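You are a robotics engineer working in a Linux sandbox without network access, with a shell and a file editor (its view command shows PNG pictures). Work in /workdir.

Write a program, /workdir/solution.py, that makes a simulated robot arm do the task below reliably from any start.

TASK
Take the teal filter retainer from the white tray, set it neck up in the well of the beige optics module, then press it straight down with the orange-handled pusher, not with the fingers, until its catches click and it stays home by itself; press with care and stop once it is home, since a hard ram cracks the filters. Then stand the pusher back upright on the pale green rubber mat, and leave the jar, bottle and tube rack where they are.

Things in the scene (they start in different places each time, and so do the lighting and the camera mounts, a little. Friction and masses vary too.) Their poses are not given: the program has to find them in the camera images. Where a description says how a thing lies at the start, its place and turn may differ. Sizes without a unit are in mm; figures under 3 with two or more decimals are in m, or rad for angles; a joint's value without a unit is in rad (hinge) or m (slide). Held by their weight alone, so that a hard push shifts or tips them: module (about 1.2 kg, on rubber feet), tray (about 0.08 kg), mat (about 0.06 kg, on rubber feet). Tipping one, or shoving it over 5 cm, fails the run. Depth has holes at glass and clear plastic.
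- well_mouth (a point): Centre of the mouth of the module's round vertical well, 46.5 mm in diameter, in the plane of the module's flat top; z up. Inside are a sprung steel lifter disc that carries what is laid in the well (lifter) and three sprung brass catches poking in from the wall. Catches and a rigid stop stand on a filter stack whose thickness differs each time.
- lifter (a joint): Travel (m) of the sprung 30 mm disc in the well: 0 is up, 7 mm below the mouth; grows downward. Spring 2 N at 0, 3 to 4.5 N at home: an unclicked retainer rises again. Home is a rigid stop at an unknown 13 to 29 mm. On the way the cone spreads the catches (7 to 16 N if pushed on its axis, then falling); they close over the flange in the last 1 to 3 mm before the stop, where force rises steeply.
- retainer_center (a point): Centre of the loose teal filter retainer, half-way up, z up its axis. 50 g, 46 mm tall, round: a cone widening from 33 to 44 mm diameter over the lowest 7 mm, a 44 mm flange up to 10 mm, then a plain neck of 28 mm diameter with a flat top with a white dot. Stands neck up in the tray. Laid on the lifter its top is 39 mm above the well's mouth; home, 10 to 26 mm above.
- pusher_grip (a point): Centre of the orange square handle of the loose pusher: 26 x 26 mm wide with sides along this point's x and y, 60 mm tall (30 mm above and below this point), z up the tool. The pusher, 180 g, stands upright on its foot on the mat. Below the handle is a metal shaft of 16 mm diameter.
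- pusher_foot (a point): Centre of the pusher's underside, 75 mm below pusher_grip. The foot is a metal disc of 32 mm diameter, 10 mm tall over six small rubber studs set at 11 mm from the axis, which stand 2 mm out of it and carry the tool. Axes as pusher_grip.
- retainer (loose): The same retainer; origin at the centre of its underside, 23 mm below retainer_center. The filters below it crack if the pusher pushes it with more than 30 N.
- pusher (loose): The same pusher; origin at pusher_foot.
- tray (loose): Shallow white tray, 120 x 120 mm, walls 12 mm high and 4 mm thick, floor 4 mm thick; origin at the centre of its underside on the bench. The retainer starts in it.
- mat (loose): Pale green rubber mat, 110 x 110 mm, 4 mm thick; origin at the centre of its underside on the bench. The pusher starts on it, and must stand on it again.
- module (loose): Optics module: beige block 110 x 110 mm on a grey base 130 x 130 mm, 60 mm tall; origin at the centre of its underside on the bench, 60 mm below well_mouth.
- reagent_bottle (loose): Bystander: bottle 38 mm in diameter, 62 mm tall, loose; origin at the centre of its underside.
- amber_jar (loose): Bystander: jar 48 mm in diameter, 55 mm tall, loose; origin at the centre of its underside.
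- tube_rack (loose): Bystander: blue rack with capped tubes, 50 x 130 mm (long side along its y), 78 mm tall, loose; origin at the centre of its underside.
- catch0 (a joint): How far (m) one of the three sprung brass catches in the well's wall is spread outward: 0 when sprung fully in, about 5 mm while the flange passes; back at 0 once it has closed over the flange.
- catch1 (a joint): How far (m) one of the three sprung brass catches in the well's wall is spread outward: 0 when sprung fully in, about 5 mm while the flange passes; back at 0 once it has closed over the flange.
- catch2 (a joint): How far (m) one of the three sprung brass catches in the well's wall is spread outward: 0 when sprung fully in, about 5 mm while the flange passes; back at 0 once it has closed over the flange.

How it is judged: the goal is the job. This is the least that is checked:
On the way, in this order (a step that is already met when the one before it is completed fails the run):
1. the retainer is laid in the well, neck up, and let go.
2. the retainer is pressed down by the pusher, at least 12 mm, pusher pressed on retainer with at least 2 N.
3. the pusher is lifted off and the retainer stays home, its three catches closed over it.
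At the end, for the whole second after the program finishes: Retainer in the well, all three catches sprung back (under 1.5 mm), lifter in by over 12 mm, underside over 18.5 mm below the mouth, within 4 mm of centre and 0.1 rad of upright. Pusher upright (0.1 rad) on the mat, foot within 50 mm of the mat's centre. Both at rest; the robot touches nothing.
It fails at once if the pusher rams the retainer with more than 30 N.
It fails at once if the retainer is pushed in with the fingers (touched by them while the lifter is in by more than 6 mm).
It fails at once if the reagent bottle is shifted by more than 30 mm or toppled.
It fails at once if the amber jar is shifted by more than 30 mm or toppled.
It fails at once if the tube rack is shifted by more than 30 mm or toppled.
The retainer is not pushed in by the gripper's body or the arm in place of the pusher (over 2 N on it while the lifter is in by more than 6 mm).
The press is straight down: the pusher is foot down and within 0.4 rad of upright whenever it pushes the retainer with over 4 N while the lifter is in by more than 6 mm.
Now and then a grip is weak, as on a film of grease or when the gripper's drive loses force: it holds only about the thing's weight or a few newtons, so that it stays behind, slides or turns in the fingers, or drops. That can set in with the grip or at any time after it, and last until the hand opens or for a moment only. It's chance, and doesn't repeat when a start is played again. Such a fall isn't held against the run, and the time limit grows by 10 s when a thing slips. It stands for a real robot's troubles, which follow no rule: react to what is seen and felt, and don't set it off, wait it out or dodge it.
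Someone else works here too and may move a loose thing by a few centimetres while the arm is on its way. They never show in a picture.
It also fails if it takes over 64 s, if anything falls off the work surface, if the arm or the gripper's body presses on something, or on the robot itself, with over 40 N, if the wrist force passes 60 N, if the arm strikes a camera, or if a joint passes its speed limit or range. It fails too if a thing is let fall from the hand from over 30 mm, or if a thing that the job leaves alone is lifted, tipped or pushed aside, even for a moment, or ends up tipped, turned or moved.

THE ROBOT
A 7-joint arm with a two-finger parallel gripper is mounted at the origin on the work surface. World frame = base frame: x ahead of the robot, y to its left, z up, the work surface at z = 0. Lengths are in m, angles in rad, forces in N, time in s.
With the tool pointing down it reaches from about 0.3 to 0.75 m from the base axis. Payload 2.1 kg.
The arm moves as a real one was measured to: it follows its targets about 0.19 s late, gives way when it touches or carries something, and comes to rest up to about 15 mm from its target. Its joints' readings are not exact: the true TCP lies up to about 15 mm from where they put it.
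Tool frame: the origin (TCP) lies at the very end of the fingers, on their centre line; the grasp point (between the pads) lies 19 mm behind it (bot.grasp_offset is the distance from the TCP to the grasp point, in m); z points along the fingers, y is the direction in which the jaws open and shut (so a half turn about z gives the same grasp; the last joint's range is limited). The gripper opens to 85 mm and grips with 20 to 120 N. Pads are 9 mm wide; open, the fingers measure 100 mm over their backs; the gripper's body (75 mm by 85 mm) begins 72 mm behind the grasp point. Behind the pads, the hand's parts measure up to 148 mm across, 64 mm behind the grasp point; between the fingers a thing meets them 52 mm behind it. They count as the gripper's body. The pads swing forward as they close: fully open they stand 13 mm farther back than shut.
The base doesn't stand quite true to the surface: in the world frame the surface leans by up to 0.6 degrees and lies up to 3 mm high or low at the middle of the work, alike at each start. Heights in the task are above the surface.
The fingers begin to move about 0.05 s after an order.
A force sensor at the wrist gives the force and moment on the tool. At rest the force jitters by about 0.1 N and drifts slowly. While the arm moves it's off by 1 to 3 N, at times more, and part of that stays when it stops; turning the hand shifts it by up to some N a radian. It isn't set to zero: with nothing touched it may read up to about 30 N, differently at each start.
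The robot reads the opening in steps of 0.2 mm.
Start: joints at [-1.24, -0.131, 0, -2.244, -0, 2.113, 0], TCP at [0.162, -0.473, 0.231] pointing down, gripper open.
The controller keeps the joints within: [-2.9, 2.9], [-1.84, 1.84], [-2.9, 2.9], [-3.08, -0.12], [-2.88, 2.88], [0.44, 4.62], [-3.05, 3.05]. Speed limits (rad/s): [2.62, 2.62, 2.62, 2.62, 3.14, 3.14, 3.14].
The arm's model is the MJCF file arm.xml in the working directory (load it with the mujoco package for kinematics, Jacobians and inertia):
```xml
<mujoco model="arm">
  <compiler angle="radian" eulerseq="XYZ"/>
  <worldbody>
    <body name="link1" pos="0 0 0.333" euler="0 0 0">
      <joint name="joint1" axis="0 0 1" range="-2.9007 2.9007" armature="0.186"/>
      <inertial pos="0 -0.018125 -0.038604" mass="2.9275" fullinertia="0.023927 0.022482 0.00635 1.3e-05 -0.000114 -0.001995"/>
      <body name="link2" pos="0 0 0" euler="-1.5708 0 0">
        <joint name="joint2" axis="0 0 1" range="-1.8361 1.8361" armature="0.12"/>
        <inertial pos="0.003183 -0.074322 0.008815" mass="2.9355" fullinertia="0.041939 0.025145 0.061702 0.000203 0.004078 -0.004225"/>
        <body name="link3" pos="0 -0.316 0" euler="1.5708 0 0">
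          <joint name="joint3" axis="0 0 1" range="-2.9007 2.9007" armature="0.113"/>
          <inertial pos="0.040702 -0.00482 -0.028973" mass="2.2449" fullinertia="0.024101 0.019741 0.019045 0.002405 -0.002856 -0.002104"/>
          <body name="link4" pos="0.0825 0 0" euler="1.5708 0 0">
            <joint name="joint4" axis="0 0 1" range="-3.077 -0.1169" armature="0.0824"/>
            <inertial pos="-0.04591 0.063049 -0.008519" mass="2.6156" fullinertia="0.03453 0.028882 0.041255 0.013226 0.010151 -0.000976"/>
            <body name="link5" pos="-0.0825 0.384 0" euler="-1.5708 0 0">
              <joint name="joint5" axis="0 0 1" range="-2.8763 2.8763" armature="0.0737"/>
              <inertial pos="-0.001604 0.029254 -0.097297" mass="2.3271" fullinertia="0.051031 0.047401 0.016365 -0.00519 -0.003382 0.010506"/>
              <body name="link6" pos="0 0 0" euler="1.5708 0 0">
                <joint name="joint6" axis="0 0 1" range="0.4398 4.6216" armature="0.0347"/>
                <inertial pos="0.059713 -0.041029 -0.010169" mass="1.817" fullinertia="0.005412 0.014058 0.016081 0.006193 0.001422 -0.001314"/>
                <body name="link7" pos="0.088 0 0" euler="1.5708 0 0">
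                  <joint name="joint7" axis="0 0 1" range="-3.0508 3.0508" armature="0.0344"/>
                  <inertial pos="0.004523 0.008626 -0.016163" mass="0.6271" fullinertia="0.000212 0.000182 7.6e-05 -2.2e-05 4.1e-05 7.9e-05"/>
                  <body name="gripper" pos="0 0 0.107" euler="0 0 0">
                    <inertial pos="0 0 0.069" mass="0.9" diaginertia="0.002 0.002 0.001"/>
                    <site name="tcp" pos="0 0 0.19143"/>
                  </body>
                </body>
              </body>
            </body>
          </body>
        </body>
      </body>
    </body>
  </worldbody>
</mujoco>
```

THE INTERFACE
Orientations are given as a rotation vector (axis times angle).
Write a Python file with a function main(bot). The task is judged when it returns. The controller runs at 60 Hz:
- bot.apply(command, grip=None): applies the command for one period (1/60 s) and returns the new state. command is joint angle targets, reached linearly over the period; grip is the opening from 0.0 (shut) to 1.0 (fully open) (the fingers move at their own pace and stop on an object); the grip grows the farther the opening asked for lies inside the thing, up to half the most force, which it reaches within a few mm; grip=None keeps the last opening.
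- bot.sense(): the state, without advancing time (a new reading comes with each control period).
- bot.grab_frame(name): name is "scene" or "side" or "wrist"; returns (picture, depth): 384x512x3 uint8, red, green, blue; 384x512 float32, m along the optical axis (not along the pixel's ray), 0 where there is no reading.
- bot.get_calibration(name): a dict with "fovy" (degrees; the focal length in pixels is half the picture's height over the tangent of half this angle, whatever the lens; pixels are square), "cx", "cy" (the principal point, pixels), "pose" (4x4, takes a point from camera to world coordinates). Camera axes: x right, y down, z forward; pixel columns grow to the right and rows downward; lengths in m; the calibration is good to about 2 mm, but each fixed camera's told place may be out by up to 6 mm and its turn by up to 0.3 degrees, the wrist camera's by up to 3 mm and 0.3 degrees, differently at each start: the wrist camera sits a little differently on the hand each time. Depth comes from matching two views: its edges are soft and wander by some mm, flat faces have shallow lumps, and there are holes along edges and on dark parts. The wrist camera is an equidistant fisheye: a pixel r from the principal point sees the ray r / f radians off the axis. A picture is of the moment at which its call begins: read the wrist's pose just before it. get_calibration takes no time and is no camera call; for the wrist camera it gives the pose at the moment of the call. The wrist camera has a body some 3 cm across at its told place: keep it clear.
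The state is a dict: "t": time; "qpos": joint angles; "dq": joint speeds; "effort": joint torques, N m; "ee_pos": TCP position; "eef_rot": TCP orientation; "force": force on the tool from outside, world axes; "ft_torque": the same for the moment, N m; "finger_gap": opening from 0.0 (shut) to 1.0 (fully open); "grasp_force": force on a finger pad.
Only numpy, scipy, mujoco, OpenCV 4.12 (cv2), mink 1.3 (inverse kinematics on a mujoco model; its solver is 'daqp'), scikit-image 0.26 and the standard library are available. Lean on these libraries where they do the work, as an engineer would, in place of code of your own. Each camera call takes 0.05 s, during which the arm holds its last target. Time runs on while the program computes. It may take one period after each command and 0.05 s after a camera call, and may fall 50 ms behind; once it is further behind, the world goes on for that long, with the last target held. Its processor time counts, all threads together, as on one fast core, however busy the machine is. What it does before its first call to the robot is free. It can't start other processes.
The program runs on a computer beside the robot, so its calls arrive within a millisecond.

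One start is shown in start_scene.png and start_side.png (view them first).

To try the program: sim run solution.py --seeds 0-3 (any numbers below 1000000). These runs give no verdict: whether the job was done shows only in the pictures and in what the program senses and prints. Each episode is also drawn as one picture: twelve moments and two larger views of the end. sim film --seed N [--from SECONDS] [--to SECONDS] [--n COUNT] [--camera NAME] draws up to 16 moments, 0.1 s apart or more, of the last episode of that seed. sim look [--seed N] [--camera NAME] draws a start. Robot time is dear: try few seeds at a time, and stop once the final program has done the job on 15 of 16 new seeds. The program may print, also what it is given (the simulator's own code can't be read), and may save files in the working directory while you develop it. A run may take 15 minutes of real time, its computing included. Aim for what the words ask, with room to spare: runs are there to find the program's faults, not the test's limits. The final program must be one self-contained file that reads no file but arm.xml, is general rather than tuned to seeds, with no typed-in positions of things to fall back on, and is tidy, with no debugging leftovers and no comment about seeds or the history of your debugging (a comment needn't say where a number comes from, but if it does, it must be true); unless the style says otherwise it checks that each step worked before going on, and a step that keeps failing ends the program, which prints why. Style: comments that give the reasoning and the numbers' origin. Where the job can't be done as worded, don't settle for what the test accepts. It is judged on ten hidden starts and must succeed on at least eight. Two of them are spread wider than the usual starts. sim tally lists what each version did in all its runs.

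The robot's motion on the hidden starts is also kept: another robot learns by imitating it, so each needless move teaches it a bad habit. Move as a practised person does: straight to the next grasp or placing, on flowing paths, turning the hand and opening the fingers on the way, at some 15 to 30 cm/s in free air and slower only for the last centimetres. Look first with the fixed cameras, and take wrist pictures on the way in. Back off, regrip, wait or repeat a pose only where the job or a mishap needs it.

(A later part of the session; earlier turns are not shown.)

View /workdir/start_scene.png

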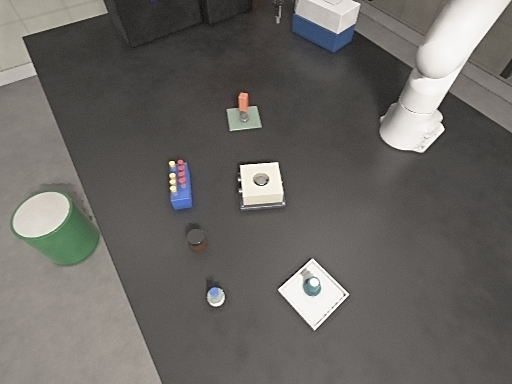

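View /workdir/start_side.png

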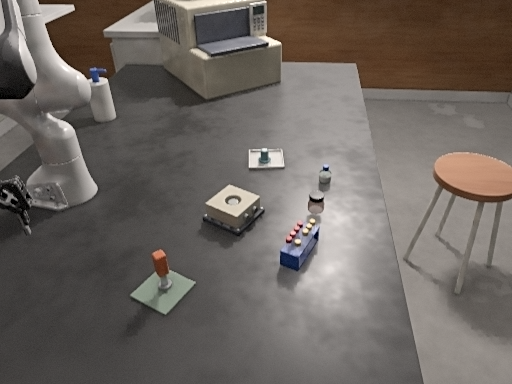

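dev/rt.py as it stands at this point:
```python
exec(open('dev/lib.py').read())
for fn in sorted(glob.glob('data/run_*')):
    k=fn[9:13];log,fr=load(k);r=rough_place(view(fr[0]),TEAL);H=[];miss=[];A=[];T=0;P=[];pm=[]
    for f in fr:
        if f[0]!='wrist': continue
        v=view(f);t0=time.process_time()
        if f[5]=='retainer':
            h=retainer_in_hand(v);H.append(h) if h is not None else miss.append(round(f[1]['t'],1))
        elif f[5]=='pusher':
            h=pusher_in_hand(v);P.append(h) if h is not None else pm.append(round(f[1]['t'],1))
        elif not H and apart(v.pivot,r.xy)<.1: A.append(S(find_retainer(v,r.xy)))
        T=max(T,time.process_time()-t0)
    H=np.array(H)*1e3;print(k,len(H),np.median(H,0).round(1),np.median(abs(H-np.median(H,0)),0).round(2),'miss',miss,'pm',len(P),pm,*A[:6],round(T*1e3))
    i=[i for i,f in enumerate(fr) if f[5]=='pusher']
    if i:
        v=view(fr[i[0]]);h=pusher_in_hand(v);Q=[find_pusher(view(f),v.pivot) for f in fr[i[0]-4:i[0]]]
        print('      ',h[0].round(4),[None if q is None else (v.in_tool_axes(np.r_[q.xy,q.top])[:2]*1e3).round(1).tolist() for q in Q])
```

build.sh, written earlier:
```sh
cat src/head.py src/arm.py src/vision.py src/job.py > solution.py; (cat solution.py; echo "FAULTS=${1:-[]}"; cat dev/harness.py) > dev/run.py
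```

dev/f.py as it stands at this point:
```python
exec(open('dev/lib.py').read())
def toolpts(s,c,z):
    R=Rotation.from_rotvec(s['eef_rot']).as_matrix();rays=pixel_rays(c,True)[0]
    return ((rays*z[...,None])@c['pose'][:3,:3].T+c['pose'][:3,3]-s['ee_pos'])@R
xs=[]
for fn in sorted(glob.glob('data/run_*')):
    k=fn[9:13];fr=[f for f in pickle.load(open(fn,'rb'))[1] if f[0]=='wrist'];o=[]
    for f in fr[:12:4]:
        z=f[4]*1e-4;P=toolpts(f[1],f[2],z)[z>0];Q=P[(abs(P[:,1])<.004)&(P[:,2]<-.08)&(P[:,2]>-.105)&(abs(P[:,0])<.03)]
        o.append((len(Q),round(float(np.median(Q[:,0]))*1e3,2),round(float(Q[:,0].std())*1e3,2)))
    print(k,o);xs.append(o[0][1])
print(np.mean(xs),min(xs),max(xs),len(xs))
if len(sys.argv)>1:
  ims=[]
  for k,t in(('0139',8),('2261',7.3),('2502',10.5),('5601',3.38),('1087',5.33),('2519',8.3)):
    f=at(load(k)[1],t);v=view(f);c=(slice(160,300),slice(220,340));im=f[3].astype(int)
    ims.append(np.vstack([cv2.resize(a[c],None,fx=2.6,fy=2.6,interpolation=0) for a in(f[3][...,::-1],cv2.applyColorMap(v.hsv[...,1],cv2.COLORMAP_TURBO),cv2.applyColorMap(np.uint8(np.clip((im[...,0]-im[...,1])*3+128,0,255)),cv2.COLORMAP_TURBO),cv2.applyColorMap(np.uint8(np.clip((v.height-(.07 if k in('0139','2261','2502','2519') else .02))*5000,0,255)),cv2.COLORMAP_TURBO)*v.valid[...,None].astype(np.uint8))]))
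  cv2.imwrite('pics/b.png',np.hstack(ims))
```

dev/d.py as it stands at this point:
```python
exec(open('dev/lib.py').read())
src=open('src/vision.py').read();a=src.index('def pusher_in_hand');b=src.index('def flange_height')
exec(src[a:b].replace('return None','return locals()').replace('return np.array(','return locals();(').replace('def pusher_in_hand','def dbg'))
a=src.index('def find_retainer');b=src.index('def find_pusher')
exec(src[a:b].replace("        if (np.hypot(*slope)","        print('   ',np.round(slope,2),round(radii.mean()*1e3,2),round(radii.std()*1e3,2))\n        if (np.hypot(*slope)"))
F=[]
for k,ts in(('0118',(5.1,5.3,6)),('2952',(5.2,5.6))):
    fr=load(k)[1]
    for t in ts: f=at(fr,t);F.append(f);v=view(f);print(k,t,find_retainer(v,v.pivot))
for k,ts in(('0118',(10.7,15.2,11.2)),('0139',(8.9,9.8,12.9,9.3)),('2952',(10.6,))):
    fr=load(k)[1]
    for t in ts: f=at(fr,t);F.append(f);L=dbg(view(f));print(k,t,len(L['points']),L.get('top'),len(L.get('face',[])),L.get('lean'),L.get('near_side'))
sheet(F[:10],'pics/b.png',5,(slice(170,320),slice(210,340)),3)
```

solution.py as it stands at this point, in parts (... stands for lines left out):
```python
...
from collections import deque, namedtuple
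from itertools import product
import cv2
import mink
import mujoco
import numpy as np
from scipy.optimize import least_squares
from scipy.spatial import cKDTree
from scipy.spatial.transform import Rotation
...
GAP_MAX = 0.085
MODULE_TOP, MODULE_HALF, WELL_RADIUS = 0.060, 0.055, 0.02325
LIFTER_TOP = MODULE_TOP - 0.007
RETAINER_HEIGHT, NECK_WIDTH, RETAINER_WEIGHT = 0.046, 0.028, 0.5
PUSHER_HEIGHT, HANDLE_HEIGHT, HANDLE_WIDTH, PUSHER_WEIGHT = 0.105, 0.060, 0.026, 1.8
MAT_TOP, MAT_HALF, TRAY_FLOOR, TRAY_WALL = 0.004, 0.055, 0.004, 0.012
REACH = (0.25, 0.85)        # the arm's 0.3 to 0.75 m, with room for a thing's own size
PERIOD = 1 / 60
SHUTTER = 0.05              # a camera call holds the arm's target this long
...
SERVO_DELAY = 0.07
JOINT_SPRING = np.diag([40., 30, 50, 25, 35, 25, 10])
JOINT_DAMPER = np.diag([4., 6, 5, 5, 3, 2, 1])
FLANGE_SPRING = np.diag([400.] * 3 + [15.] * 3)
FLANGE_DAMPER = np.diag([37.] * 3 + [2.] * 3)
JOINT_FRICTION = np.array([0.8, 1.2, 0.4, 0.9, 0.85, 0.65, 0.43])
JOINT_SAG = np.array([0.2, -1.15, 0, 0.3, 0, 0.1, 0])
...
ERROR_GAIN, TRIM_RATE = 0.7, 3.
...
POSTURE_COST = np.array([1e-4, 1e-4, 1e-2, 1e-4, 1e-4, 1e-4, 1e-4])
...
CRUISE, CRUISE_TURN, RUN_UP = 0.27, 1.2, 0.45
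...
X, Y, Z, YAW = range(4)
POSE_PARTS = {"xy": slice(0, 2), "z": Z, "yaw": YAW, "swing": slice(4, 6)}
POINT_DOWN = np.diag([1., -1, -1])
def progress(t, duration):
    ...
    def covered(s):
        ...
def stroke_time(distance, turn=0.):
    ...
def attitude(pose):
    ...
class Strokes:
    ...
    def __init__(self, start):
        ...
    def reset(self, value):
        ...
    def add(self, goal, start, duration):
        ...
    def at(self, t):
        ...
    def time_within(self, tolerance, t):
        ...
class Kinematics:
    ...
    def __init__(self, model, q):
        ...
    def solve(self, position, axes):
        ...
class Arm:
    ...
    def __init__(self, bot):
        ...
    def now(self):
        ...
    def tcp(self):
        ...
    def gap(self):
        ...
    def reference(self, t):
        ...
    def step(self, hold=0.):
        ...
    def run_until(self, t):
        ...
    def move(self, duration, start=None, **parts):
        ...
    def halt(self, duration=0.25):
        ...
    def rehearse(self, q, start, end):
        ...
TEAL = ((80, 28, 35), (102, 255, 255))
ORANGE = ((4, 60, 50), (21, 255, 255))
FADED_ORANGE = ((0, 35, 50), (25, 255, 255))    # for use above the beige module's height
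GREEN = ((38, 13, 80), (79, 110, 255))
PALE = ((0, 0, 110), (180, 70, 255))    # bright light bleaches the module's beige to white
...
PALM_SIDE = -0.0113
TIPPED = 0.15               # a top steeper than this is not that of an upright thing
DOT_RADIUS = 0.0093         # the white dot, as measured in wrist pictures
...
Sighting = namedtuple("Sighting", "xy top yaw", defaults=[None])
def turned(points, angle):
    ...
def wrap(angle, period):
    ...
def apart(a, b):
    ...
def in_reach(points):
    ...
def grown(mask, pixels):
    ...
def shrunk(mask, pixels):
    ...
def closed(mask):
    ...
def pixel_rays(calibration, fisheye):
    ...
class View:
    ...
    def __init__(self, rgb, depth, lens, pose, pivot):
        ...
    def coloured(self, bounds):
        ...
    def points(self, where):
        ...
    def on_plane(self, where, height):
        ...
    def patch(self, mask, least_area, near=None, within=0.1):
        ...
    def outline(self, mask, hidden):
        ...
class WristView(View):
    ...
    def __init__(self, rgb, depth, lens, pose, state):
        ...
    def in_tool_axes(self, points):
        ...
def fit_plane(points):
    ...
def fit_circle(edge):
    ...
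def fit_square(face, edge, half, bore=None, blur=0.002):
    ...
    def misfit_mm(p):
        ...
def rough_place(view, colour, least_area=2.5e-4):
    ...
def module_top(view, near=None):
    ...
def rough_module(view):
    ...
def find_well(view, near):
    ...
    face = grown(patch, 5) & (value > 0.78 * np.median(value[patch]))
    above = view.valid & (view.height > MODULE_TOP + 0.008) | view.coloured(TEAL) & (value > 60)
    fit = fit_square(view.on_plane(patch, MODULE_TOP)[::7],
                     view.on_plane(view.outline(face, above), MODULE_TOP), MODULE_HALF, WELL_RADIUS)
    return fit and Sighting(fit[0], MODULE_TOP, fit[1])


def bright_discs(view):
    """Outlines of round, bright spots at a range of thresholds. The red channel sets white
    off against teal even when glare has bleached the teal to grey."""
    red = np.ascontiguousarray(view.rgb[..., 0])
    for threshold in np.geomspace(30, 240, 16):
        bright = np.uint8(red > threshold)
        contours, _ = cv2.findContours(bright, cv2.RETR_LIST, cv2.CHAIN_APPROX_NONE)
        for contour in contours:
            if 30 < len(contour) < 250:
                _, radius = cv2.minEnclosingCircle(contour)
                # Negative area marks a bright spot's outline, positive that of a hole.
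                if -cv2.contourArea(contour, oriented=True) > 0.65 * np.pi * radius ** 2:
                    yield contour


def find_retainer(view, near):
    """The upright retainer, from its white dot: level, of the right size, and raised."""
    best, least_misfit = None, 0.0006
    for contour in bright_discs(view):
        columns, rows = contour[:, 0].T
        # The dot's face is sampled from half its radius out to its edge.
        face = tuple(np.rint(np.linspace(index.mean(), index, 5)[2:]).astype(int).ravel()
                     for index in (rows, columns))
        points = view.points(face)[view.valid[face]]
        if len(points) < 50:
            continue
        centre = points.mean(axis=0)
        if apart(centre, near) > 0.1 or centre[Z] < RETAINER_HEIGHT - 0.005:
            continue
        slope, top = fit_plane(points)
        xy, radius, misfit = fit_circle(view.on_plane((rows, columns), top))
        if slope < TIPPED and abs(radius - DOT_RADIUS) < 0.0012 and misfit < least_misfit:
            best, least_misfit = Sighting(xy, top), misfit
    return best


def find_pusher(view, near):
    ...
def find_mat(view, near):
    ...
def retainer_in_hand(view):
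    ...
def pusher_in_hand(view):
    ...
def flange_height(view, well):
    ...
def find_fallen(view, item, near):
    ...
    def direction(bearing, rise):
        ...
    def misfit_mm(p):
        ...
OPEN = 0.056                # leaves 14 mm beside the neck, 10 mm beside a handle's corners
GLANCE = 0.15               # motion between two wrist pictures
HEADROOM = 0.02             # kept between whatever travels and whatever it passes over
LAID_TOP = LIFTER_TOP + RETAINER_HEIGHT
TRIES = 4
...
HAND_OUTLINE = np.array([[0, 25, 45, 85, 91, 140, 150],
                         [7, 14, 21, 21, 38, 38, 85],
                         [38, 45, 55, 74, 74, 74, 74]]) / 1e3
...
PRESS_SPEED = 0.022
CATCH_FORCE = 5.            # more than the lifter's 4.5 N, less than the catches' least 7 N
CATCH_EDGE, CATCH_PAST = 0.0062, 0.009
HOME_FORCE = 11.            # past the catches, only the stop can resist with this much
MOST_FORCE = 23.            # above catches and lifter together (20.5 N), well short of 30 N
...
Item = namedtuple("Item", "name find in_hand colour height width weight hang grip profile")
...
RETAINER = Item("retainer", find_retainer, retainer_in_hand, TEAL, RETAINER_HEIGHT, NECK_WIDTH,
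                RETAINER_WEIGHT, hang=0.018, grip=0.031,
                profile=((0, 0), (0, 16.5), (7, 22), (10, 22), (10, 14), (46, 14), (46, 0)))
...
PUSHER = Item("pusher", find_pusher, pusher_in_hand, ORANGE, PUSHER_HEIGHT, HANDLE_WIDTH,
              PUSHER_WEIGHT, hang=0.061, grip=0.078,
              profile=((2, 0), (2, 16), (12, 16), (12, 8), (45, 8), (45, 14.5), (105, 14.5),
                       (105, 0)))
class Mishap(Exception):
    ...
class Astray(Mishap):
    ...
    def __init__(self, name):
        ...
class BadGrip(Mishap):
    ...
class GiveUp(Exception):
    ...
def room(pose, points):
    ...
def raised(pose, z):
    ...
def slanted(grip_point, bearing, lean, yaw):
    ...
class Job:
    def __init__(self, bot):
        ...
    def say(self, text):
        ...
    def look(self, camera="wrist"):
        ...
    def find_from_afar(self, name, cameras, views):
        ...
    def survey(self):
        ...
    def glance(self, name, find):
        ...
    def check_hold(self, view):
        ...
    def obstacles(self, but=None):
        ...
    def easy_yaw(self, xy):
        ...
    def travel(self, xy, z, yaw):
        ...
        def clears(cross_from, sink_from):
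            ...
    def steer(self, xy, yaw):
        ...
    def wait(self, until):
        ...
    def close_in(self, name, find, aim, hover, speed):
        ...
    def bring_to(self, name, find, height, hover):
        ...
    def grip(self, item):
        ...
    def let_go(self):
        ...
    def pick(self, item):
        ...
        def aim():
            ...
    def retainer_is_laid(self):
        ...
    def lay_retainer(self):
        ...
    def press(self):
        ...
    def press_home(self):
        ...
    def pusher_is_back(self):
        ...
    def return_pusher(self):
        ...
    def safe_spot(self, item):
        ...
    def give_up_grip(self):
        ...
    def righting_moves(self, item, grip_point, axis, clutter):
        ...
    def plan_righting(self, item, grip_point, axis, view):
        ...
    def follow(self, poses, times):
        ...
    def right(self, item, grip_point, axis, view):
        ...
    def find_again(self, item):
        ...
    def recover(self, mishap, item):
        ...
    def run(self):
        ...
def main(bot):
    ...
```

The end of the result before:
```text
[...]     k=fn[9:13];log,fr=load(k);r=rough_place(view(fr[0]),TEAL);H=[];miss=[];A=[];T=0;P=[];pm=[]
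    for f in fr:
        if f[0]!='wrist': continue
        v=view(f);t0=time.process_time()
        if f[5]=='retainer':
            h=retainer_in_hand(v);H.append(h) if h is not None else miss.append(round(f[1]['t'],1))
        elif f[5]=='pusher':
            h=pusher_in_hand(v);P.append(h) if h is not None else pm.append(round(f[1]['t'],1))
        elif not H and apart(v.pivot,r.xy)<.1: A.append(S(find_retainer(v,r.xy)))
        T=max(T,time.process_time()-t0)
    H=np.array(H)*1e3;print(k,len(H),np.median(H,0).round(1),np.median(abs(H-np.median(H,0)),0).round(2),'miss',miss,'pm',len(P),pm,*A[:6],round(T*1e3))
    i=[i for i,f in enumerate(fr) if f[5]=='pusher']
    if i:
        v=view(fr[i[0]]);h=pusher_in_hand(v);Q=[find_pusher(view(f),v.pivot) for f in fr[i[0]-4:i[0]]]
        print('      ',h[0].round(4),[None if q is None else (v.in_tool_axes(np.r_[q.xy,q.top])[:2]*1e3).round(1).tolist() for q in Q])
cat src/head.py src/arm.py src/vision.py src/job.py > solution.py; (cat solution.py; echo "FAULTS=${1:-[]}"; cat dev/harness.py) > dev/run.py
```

```bash
cd /workdir && cat dev/lib.py; ls data | wc -l; cat > dev/prof.py <<'E'
exec(open('dev/lib.py').read())
import cProfile,pstats
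V=[]
for fn in sorted(glob.glob('data/run_*'))[-8:]:
    k=fn[9:13];log,fr=load(k)
    V+=[view(f) for f in fr if f[0]=='wrist' and f[5]=='retainer'][::2]
print(len(V))
p=cProfile.Profile();p.enable()
for v in V: retainer_in_hand(v)
p.disable();pstats.Stats(p).sort_stats('cumtime').print_stats(14)
E
OMP_NUM_THREADS=1 python dev/prof.py | cut -c1-150
```

```text
exec(open('dev/vt.py').read().split("if __name__")[0])
def load(key):
    log,fr=pickle.load(open(f'data/run_{key}.pkl','rb'))
    for f in sorted(glob.glob(f'data/more_{key}_*')): fr+=pickle.load(open(f,'rb'))
    return log,fr
def view(f): return mk(f[0],f[2],f[3],f[4].astype(np.float32)*1e-4,f[1])
def plot(series,w=1500,h=260,title=''):
    im=np.full((h,w,3),255,np.uint8);xs=np.concatenate([s[0] for s in series]);ys=np.concatenate([s[1] for s in series])
    x0,x1,y0,y1=xs.min(),xs.max(),ys.min(),ys.max()+1e-9
    X=lambda x:40+(x-x0)/(x1-x0)*(w-50);Y=lambda y:h-15-(y-y0)/(y1-y0)*(h-30)
    def ticks(a,b,n):
        st=10**np.floor(np.log10((b-a)/n));st*=min(k for k in(1,2,5,10) if (b-a)/st/k<=n);return np.arange(np.ceil(a/st)*st,b,st)
    for x in ticks(x0,x1,w//50): cv2.line(im,(int(X(x)),0),(int(X(x)),h),(225,)*3);cv2.putText(im,'%g'%round(x,3),(int(X(x)),h-2),0,.35,(0,0,0))
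    for y in ticks(y0,y1,10): cv2.line(im,(0,int(Y(y))),(w,int(Y(y))),(225,)*3);cv2.putText(im,'%g'%round(y,3),(0,int(Y(y))),0,.35,(0,0,0))
    for s,c in zip(series,[(0,0,220),(0,150,0),(220,0,0),(0,140,255),(160,0,160),(160,160,0),(0,0,0)]*9): cv2.polylines(im,[np.c_[X(s[0]),Y(s[1])].astype(np.int32)],False,c,1,cv2.LINE_AA)
    cv2.putText(im,title,(50,14),0,.5,(0,0,0));return im
def sheet(frs,name,cols=4,crop=(slice(None),slice(None)),k=1):
    ims=[]
    for f in frs:
        im=cv2.resize(f[3][crop][...,::-1],None,fx=k,fy=k,interpolation=cv2.INTER_CUBIC);cv2.putText(im,'%.2f'%f[1]['t'],(5,20),0,.6,(0,255,255),2);ims.append(im)
    while len(ims)%cols: ims.append(ims[0]*0)
    cv2.imwrite(name,np.vstack([np.hstack(ims[i:i+cols]) for i in range(0,len(ims),cols)]))
def at(fr,t): return min(fr,key=lambda f:abs(f[1]['t']-t))
24
46
         808883 function calls (808875 primitive calls) in 1.747 seconds

   Ordered by: cumulative time
   List reduced from 129 to 14 due to restriction <14>

   ncalls  tottime  percall  cumtime  percall filename:lineno(function)
       46    0.000    0.000    1.747    0.038 <string>:298(retainer_in_hand)
       46    0.007    0.000    1.745    0.038 <string>:249(find_retainer)
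      293    0.168    0.001    1.491    0.005 <string>:234(bright_discs)
      736    1.160    0.002    1.160    0.002 {findContours}
      191    0.015    0.000    0.178    0.001 <string>:163(fit_circle)
    10571    0.105    0.000    0.105    0.000 {minEnclosingCircle}
   546224    0.043    0.000    0.043    0.000 {built-in method builtins.len}
```

```bash
cd /workdir && cp solution.py dev/prev_solution.py && OMP_NUM_THREADS=1 python dev/rt.py > dev/rt_old.txt; python - <<'E'
s=open('src/vision.py').read()
s=s.replace('''def bright_discs(view):
    """Outlines of round, bright spots at a range of thresholds. The red channel sets white
    off against teal even when glare has bleached the teal to grey."""
    red = np.ascontiguousarray(view.rgb[..., 0])
    for threshold in np.geomspace(30, 240, 16):
        bright = np.uint8(red > threshold)
        contours, _ = cv2.findContours(bright, cv2.RETR_LIST, cv2.CHAIN_APPROX_NONE)
''','''def bright_discs(view, region):
    """Outlines of round, bright spots in a region, at a range of thresholds. The red channel
    sets white off against teal even when glare has bleached the teal to grey."""
    left, top, width, height = cv2.boundingRect(np.uint8(region))
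    red = (view.rgb[..., 0] * region)[top:top + height + 1, left:left + width + 1]
    for threshold in np.geomspace(30, 240, 16):
        contours, _ = cv2.findContours(np.uint8(red > threshold), cv2.RETR_LIST,
                                       cv2.CHAIN_APPROX_NONE, offset=(left, top))
''')
s=s.replace('''    for contour in bright_discs(view):
''','''    raised = view.valid & (view.height > RETAINER_HEIGHT - 0.005) & ~view.fingers
    x, y = (view.origin[i] - near[i] + view.rays[..., i] * view.depth for i in (X, Y))
    for contour in bright_discs(view, grown(raised & (np.hypot(x, y) < 0.1), 6)):
''')
s=s.replace('''        centre = points.mean(axis=0)
        if apart(centre, near) > 0.1 or centre[Z] < RETAINER_HEIGHT - 0.005:
            continue
        slope, top = fit_plane(points)
        xy, radius, misfit = fit_circle(view.on_plane((rows, columns), top))
        if slope < TIPPED and abs(radius - DOT_RADIUS) < 0.0012 and misfit < least_misfit:
''','''        slope, top = fit_plane(points)
        if slope > TIPPED or top < RETAINER_HEIGHT - 0.005:
            continue
        xy, radius, misfit = fit_circle(view.on_plane((rows, columns), top))
        if abs(radius - DOT_RADIUS) < 0.0012 and misfit < least_misfit:
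''')
open('src/vision.py','w').write(s)
E
sh build.sh; OMP_NUM_THREADS=1 python dev/prof.py | cut -c1-150 | head -16;  OMP_NUM_THREADS=1 python dev/rt.py > dev/rt_new.txt; grep -v '^   ' dev/rt_old.txt | cut -c1-250; echo;  grep -v '^   ' dev/rt_new.txt | cut -c1-250
```

```text
46
         273049 function calls (273041 primitive calls) in 0.484 seconds

   Ordered by: cumulative time
   List reduced from 132 to 14 due to restriction <14>

   ncalls  tottime  percall  cumtime  percall filename:lineno(function)
       46    0.001    0.000    0.484    0.011 <string>:300(retainer_in_hand)
       46    0.069    0.001    0.482    0.010 <string>:250(find_retainer)
      184    0.015    0.000    0.172    0.001 <string>:163(fit_circle)
      238    0.024    0.000    0.171    0.001 <string>:234(bright_discs)
      736    0.097    0.000    0.097    0.000 {findContours}
0118 9 [  1.5   0.6 -28.3] [0.1  0.04 0.02] miss [] pm 18 [] - (600.2 377.0 t50.6 y0) (600.0 376.4 t50.5 y0) (600.2 376.8 t50.7 y0) 45
0139 11 [  0.6  -0.8 -27.4] [0.05 0.01 0.02] miss [] pm 18 [] (581.1 -228.8 t50.5 y0) - (583.0 -228.8 t50.2 y0) 55
0369 11 [  1.5  -0.6 -28. ] [0.15 0.01 0.07] miss [] pm 0 [] (598.9 288.2 t50.3 y0) (599.6 288.8 t50.2 y0) (599.7 288.9 t50.2 y0) (599.4 288.8 t50.2 y0) (599.7 289.1 t50.3 y0) 50
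0672 10 [ -0.4   1.7 -27.8] [0.05 0.01 0.03] miss [] pm 18 [] (602.3 -273.6 t50.2 y0) (603.0 -273.5 t50.5 y0) (604.4 -273.1 t50.5 y0) (605.2 -272.6 t50.5 y0) (605.9 -272.2 t50.6 y0) 46
1064 8 [  0.6   2.3 -28. ] [0.04 0.03 0.03] miss [] pm 5 [11.1, 11.5] - (525.0 218.9 t50.6 y0) (524.2 218.6 t50.7 y0) 52
1087 7 [  1.2  -1.  -28.3] [0.03 0.01 0.08] miss [] pm 20 [] - (521.7 234.7 t50.2 y0) (521.8 234.9 t50.1 y0) (521.9 235.1 t50.0 y0) 49
1238 10 [  1.4   0.3 -28.2] [0.04 0.01 0.04] miss [] pm 18 [] (537.2 -179.1 t50.8 y0) (537.9 -178.6 t50.8 y0) (538.5 -178.2 t50.9 y0) 49
1261 6 [  0.2  -1.9 -27.8] [0.14 0.03 0.07] miss [4.7] pm 0 [] - (594.6 -255.0 t50.5 y0) (594.9 -255.2 t50.4 y0) (595.1 -254.7 t50.5 y0) 49
1552 10 [  1.9   1.5 -29.4] [0.2  0.07 0.11] miss [] pm 10 [16.4] (585.7 -162.1 t50.7 y0) (586.4 -162.2 t50.7 y0) (586.7 -161.5 t50.7 y0) 51
1967 19 [  0.8  -0.3 -28.9] [0.1  0.02 0.07] miss [3.9] pm 9 [] (515.7 -318.1 t50.8 y0) (516.1 -317.9 t50.9 y0) (516.9 -317.8 t51.0 y0) 53
2261 9 [ -0.4  -0.2 -27.6] [0.03 0.05 0.03] miss [] pm 16 [] (615.9 -236.5 t50.3 y0) (616.6 -236.3 t50.6 y0) (617.2 -236.1 t50.4 y0) 52
2370 8 [  0.9  -1.6 -28.1] [0.02 0.03 0.03] miss [] pm 18 [] (604.7 187.6 t50.2 y0) (605.0 187.1 t50.2 y0) (604.9 186.5 t50.4 y0) (604.8 186.9 t50.5 y0) 45
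2502 11 [  0.4  -1.3 -23.5] [0.04 0.04 0.03] miss [] pm 13 [] (531.6 345.9 t50.6 y0) (531.7 346.2 t50.7 y0) (531.7 346.2 t50.6 y0) 50
2519 8 [  0.1  -1.3 -27.9] [0.06 0.01 0.01] miss [] pm 26 [] (533.3 -265.7 t50.5 y0) (534.3 -265.8 t50.6 y0) (535.2 -265.4 t50.7 y0) (535.5 -265.0 t50.7 y0) 47
2952 8 [  0.5  -1.  -27.4] [0.06 0.05 0.02] miss [5.4] pm 21 [10.6, 11.0] (588.6 176.6 t50.3 y0) (589.0 176.9 t50.4 y0) (588.9 177.4 t50.4 y0) 50
3676 13 [  0.8  -1.2 -27.6] [0.09 0.02 0.02] miss [] pm 20 [] - (463.2 388.3 t50.4 y0) (463.0 387.3 t50.4 y0) 54
5601 10 [  1.5  -0.5 -28.3] [0.05 0.05 0.03] miss [] pm 16 [] (492.0 -227.4 t50.4 y0) (493.0 -227.2 t50.4 y0) 49

0118 9 [  1.5   0.6 -28.3] [0.1  0.04 0.02] miss [] pm 18 [] - (600.2 377.0 t50.6 y0) (600.0 376.4 t50.5 y0) (600.2 376.8 t50.7 y0) 12
0139 11 [  0.6  -0.8 -27.4] [0.05 0.01 0.02] miss [] pm 18 [] (581.1 -228.8 t50.5 y0) - (583.0 -228.8 t50.2 y0) 14
0369 11 [  1.5  -0.6 -28. ] [0.15 0.01 0.07] miss [] pm 0 [] (598.9 288.2 t50.3 y0) (599.6 288.8 t50.2 y0) (599.7 288.9 t50.2 y0) (599.4 288.8 t50.2 y0) (599.7 289.1 t50.3 y0) 9
0672 10 [ -0.4   1.7 -27.8] [0.05 0.01 0.03] miss [] pm 18 [] (602.3 -273.6 t50.2 y0) (603.0 -273.5 t50.5 y0) (604.4 -273.1 t50.5 y0) (605.2 -272.6 t50.5 y0) (605.9 -272.2 t50.6 y0) 11
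1064 8 [  0.6   2.3 -28. ] [0.04 0.03 0.03] miss [] pm 5 [11.1, 11.5] - (525.0 218.9 t50.6 y0) (524.2 218.6 t50.7 y0) 10
1087 7 [  1.2  -1.  -28.3] [0.03 0.01 0.08] miss [] pm 20 [] - (521.7 234.7 t50.2 y0) (521.8 234.9 t50.1 y0) (521.9 235.1 t50.0 y0) 12
1238 10 [  1.4   0.3 -28.2] [0.04 0.01 0.04] miss [] pm 18 [] (537.2 -179.1 t50.8 y0) (537.9 -178.6 t50.8 y0) (538.5 -178.2 t50.9 y0) 13
1261 6 [  0.2  -1.9 -27.8] [0.14 0.03 0.07] miss [4.7] pm 0 [] - (594.6 -255.0 t50.5 y0) (594.9 -255.2 t50.4 y0) (595.1 -254.7 t50.5 y0) 13
1552 10 [  1.9   1.5 -29.4] [0.2  0.07 0.11] miss [] pm 10 [16.4] (585.7 -162.1 t50.7 y0) (586.4 -162.2 t50.7 y0) (586.7 -161.5 t50.7 y0) 13
1967 19 [  0.8  -0.3 -28.9] [0.1  0.02 0.07] miss [3.9] pm 9 [] (515.7 -318.1 t50.8 y0) (516.1 -317.9 t50.9 y0) (516.9 -317.8 t51.0 y0) 11
2261 9 [ -0.4  -0.2 -27.6] [0.03 0.05 0.03] miss [] pm 16 [] (615.9 -236.5 t50.3 y0) (616.6 -236.3 t50.6 y0) (617.2 -236.1 t50.4 y0) 13
2370 8 [  0.9  -1.6 -28.1] [0.02 0.03 0.03] miss [] pm 18 [] (604.7 187.6 t50.2 y0) (605.0 187.1 t50.2 y0) (604.9 186.5 t50.4 y0) (604.8 186.9 t50.5 y0) 10
2502 11 [  0.4  -1.3 -23.5] [0.04 0.04 0.03] miss [] pm 13 [] (531.6 345.9 t50.6 y0) (531.7 346.2 t50.7 y0) (531.7 346.2 t50.6 y0) 12
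2519 8 [  0.1  -1.3 -27.9] [0.06 0.01 0.01] miss [] pm 26 [] (533.3 -265.7 t50.5 y0) (534.3 -265.8 t50.6 y0) (535.2 -265.4 t50.7 y0) (535.5 -265.0 t50.7 y0) 12
2952 8 [  0.5  -1.  -27.4] [0.06 0.05 0.02] miss [5.4] pm 21 [10.6, 11.0] (588.6 176.6 t50.3 y0) (589.0 176.9 t50.4 y0) (588.9 177.4 t50.4 y0) 10
3676 13 [  0.8  -1.2 -27.6] [0.09 0.02 0.02] miss [] pm 20 [] - (463.2 388.3 t50.4 y0) (463.0 387.3 t50.4 y0) 10
5601 10 [  1.5  -0.5 -28.3] [0.05 0.05 0.03] miss [] pm 16 [] (492.0 -227.4 t50.4 y0) (493.0 -227.2 t50.4 y0) 11
```

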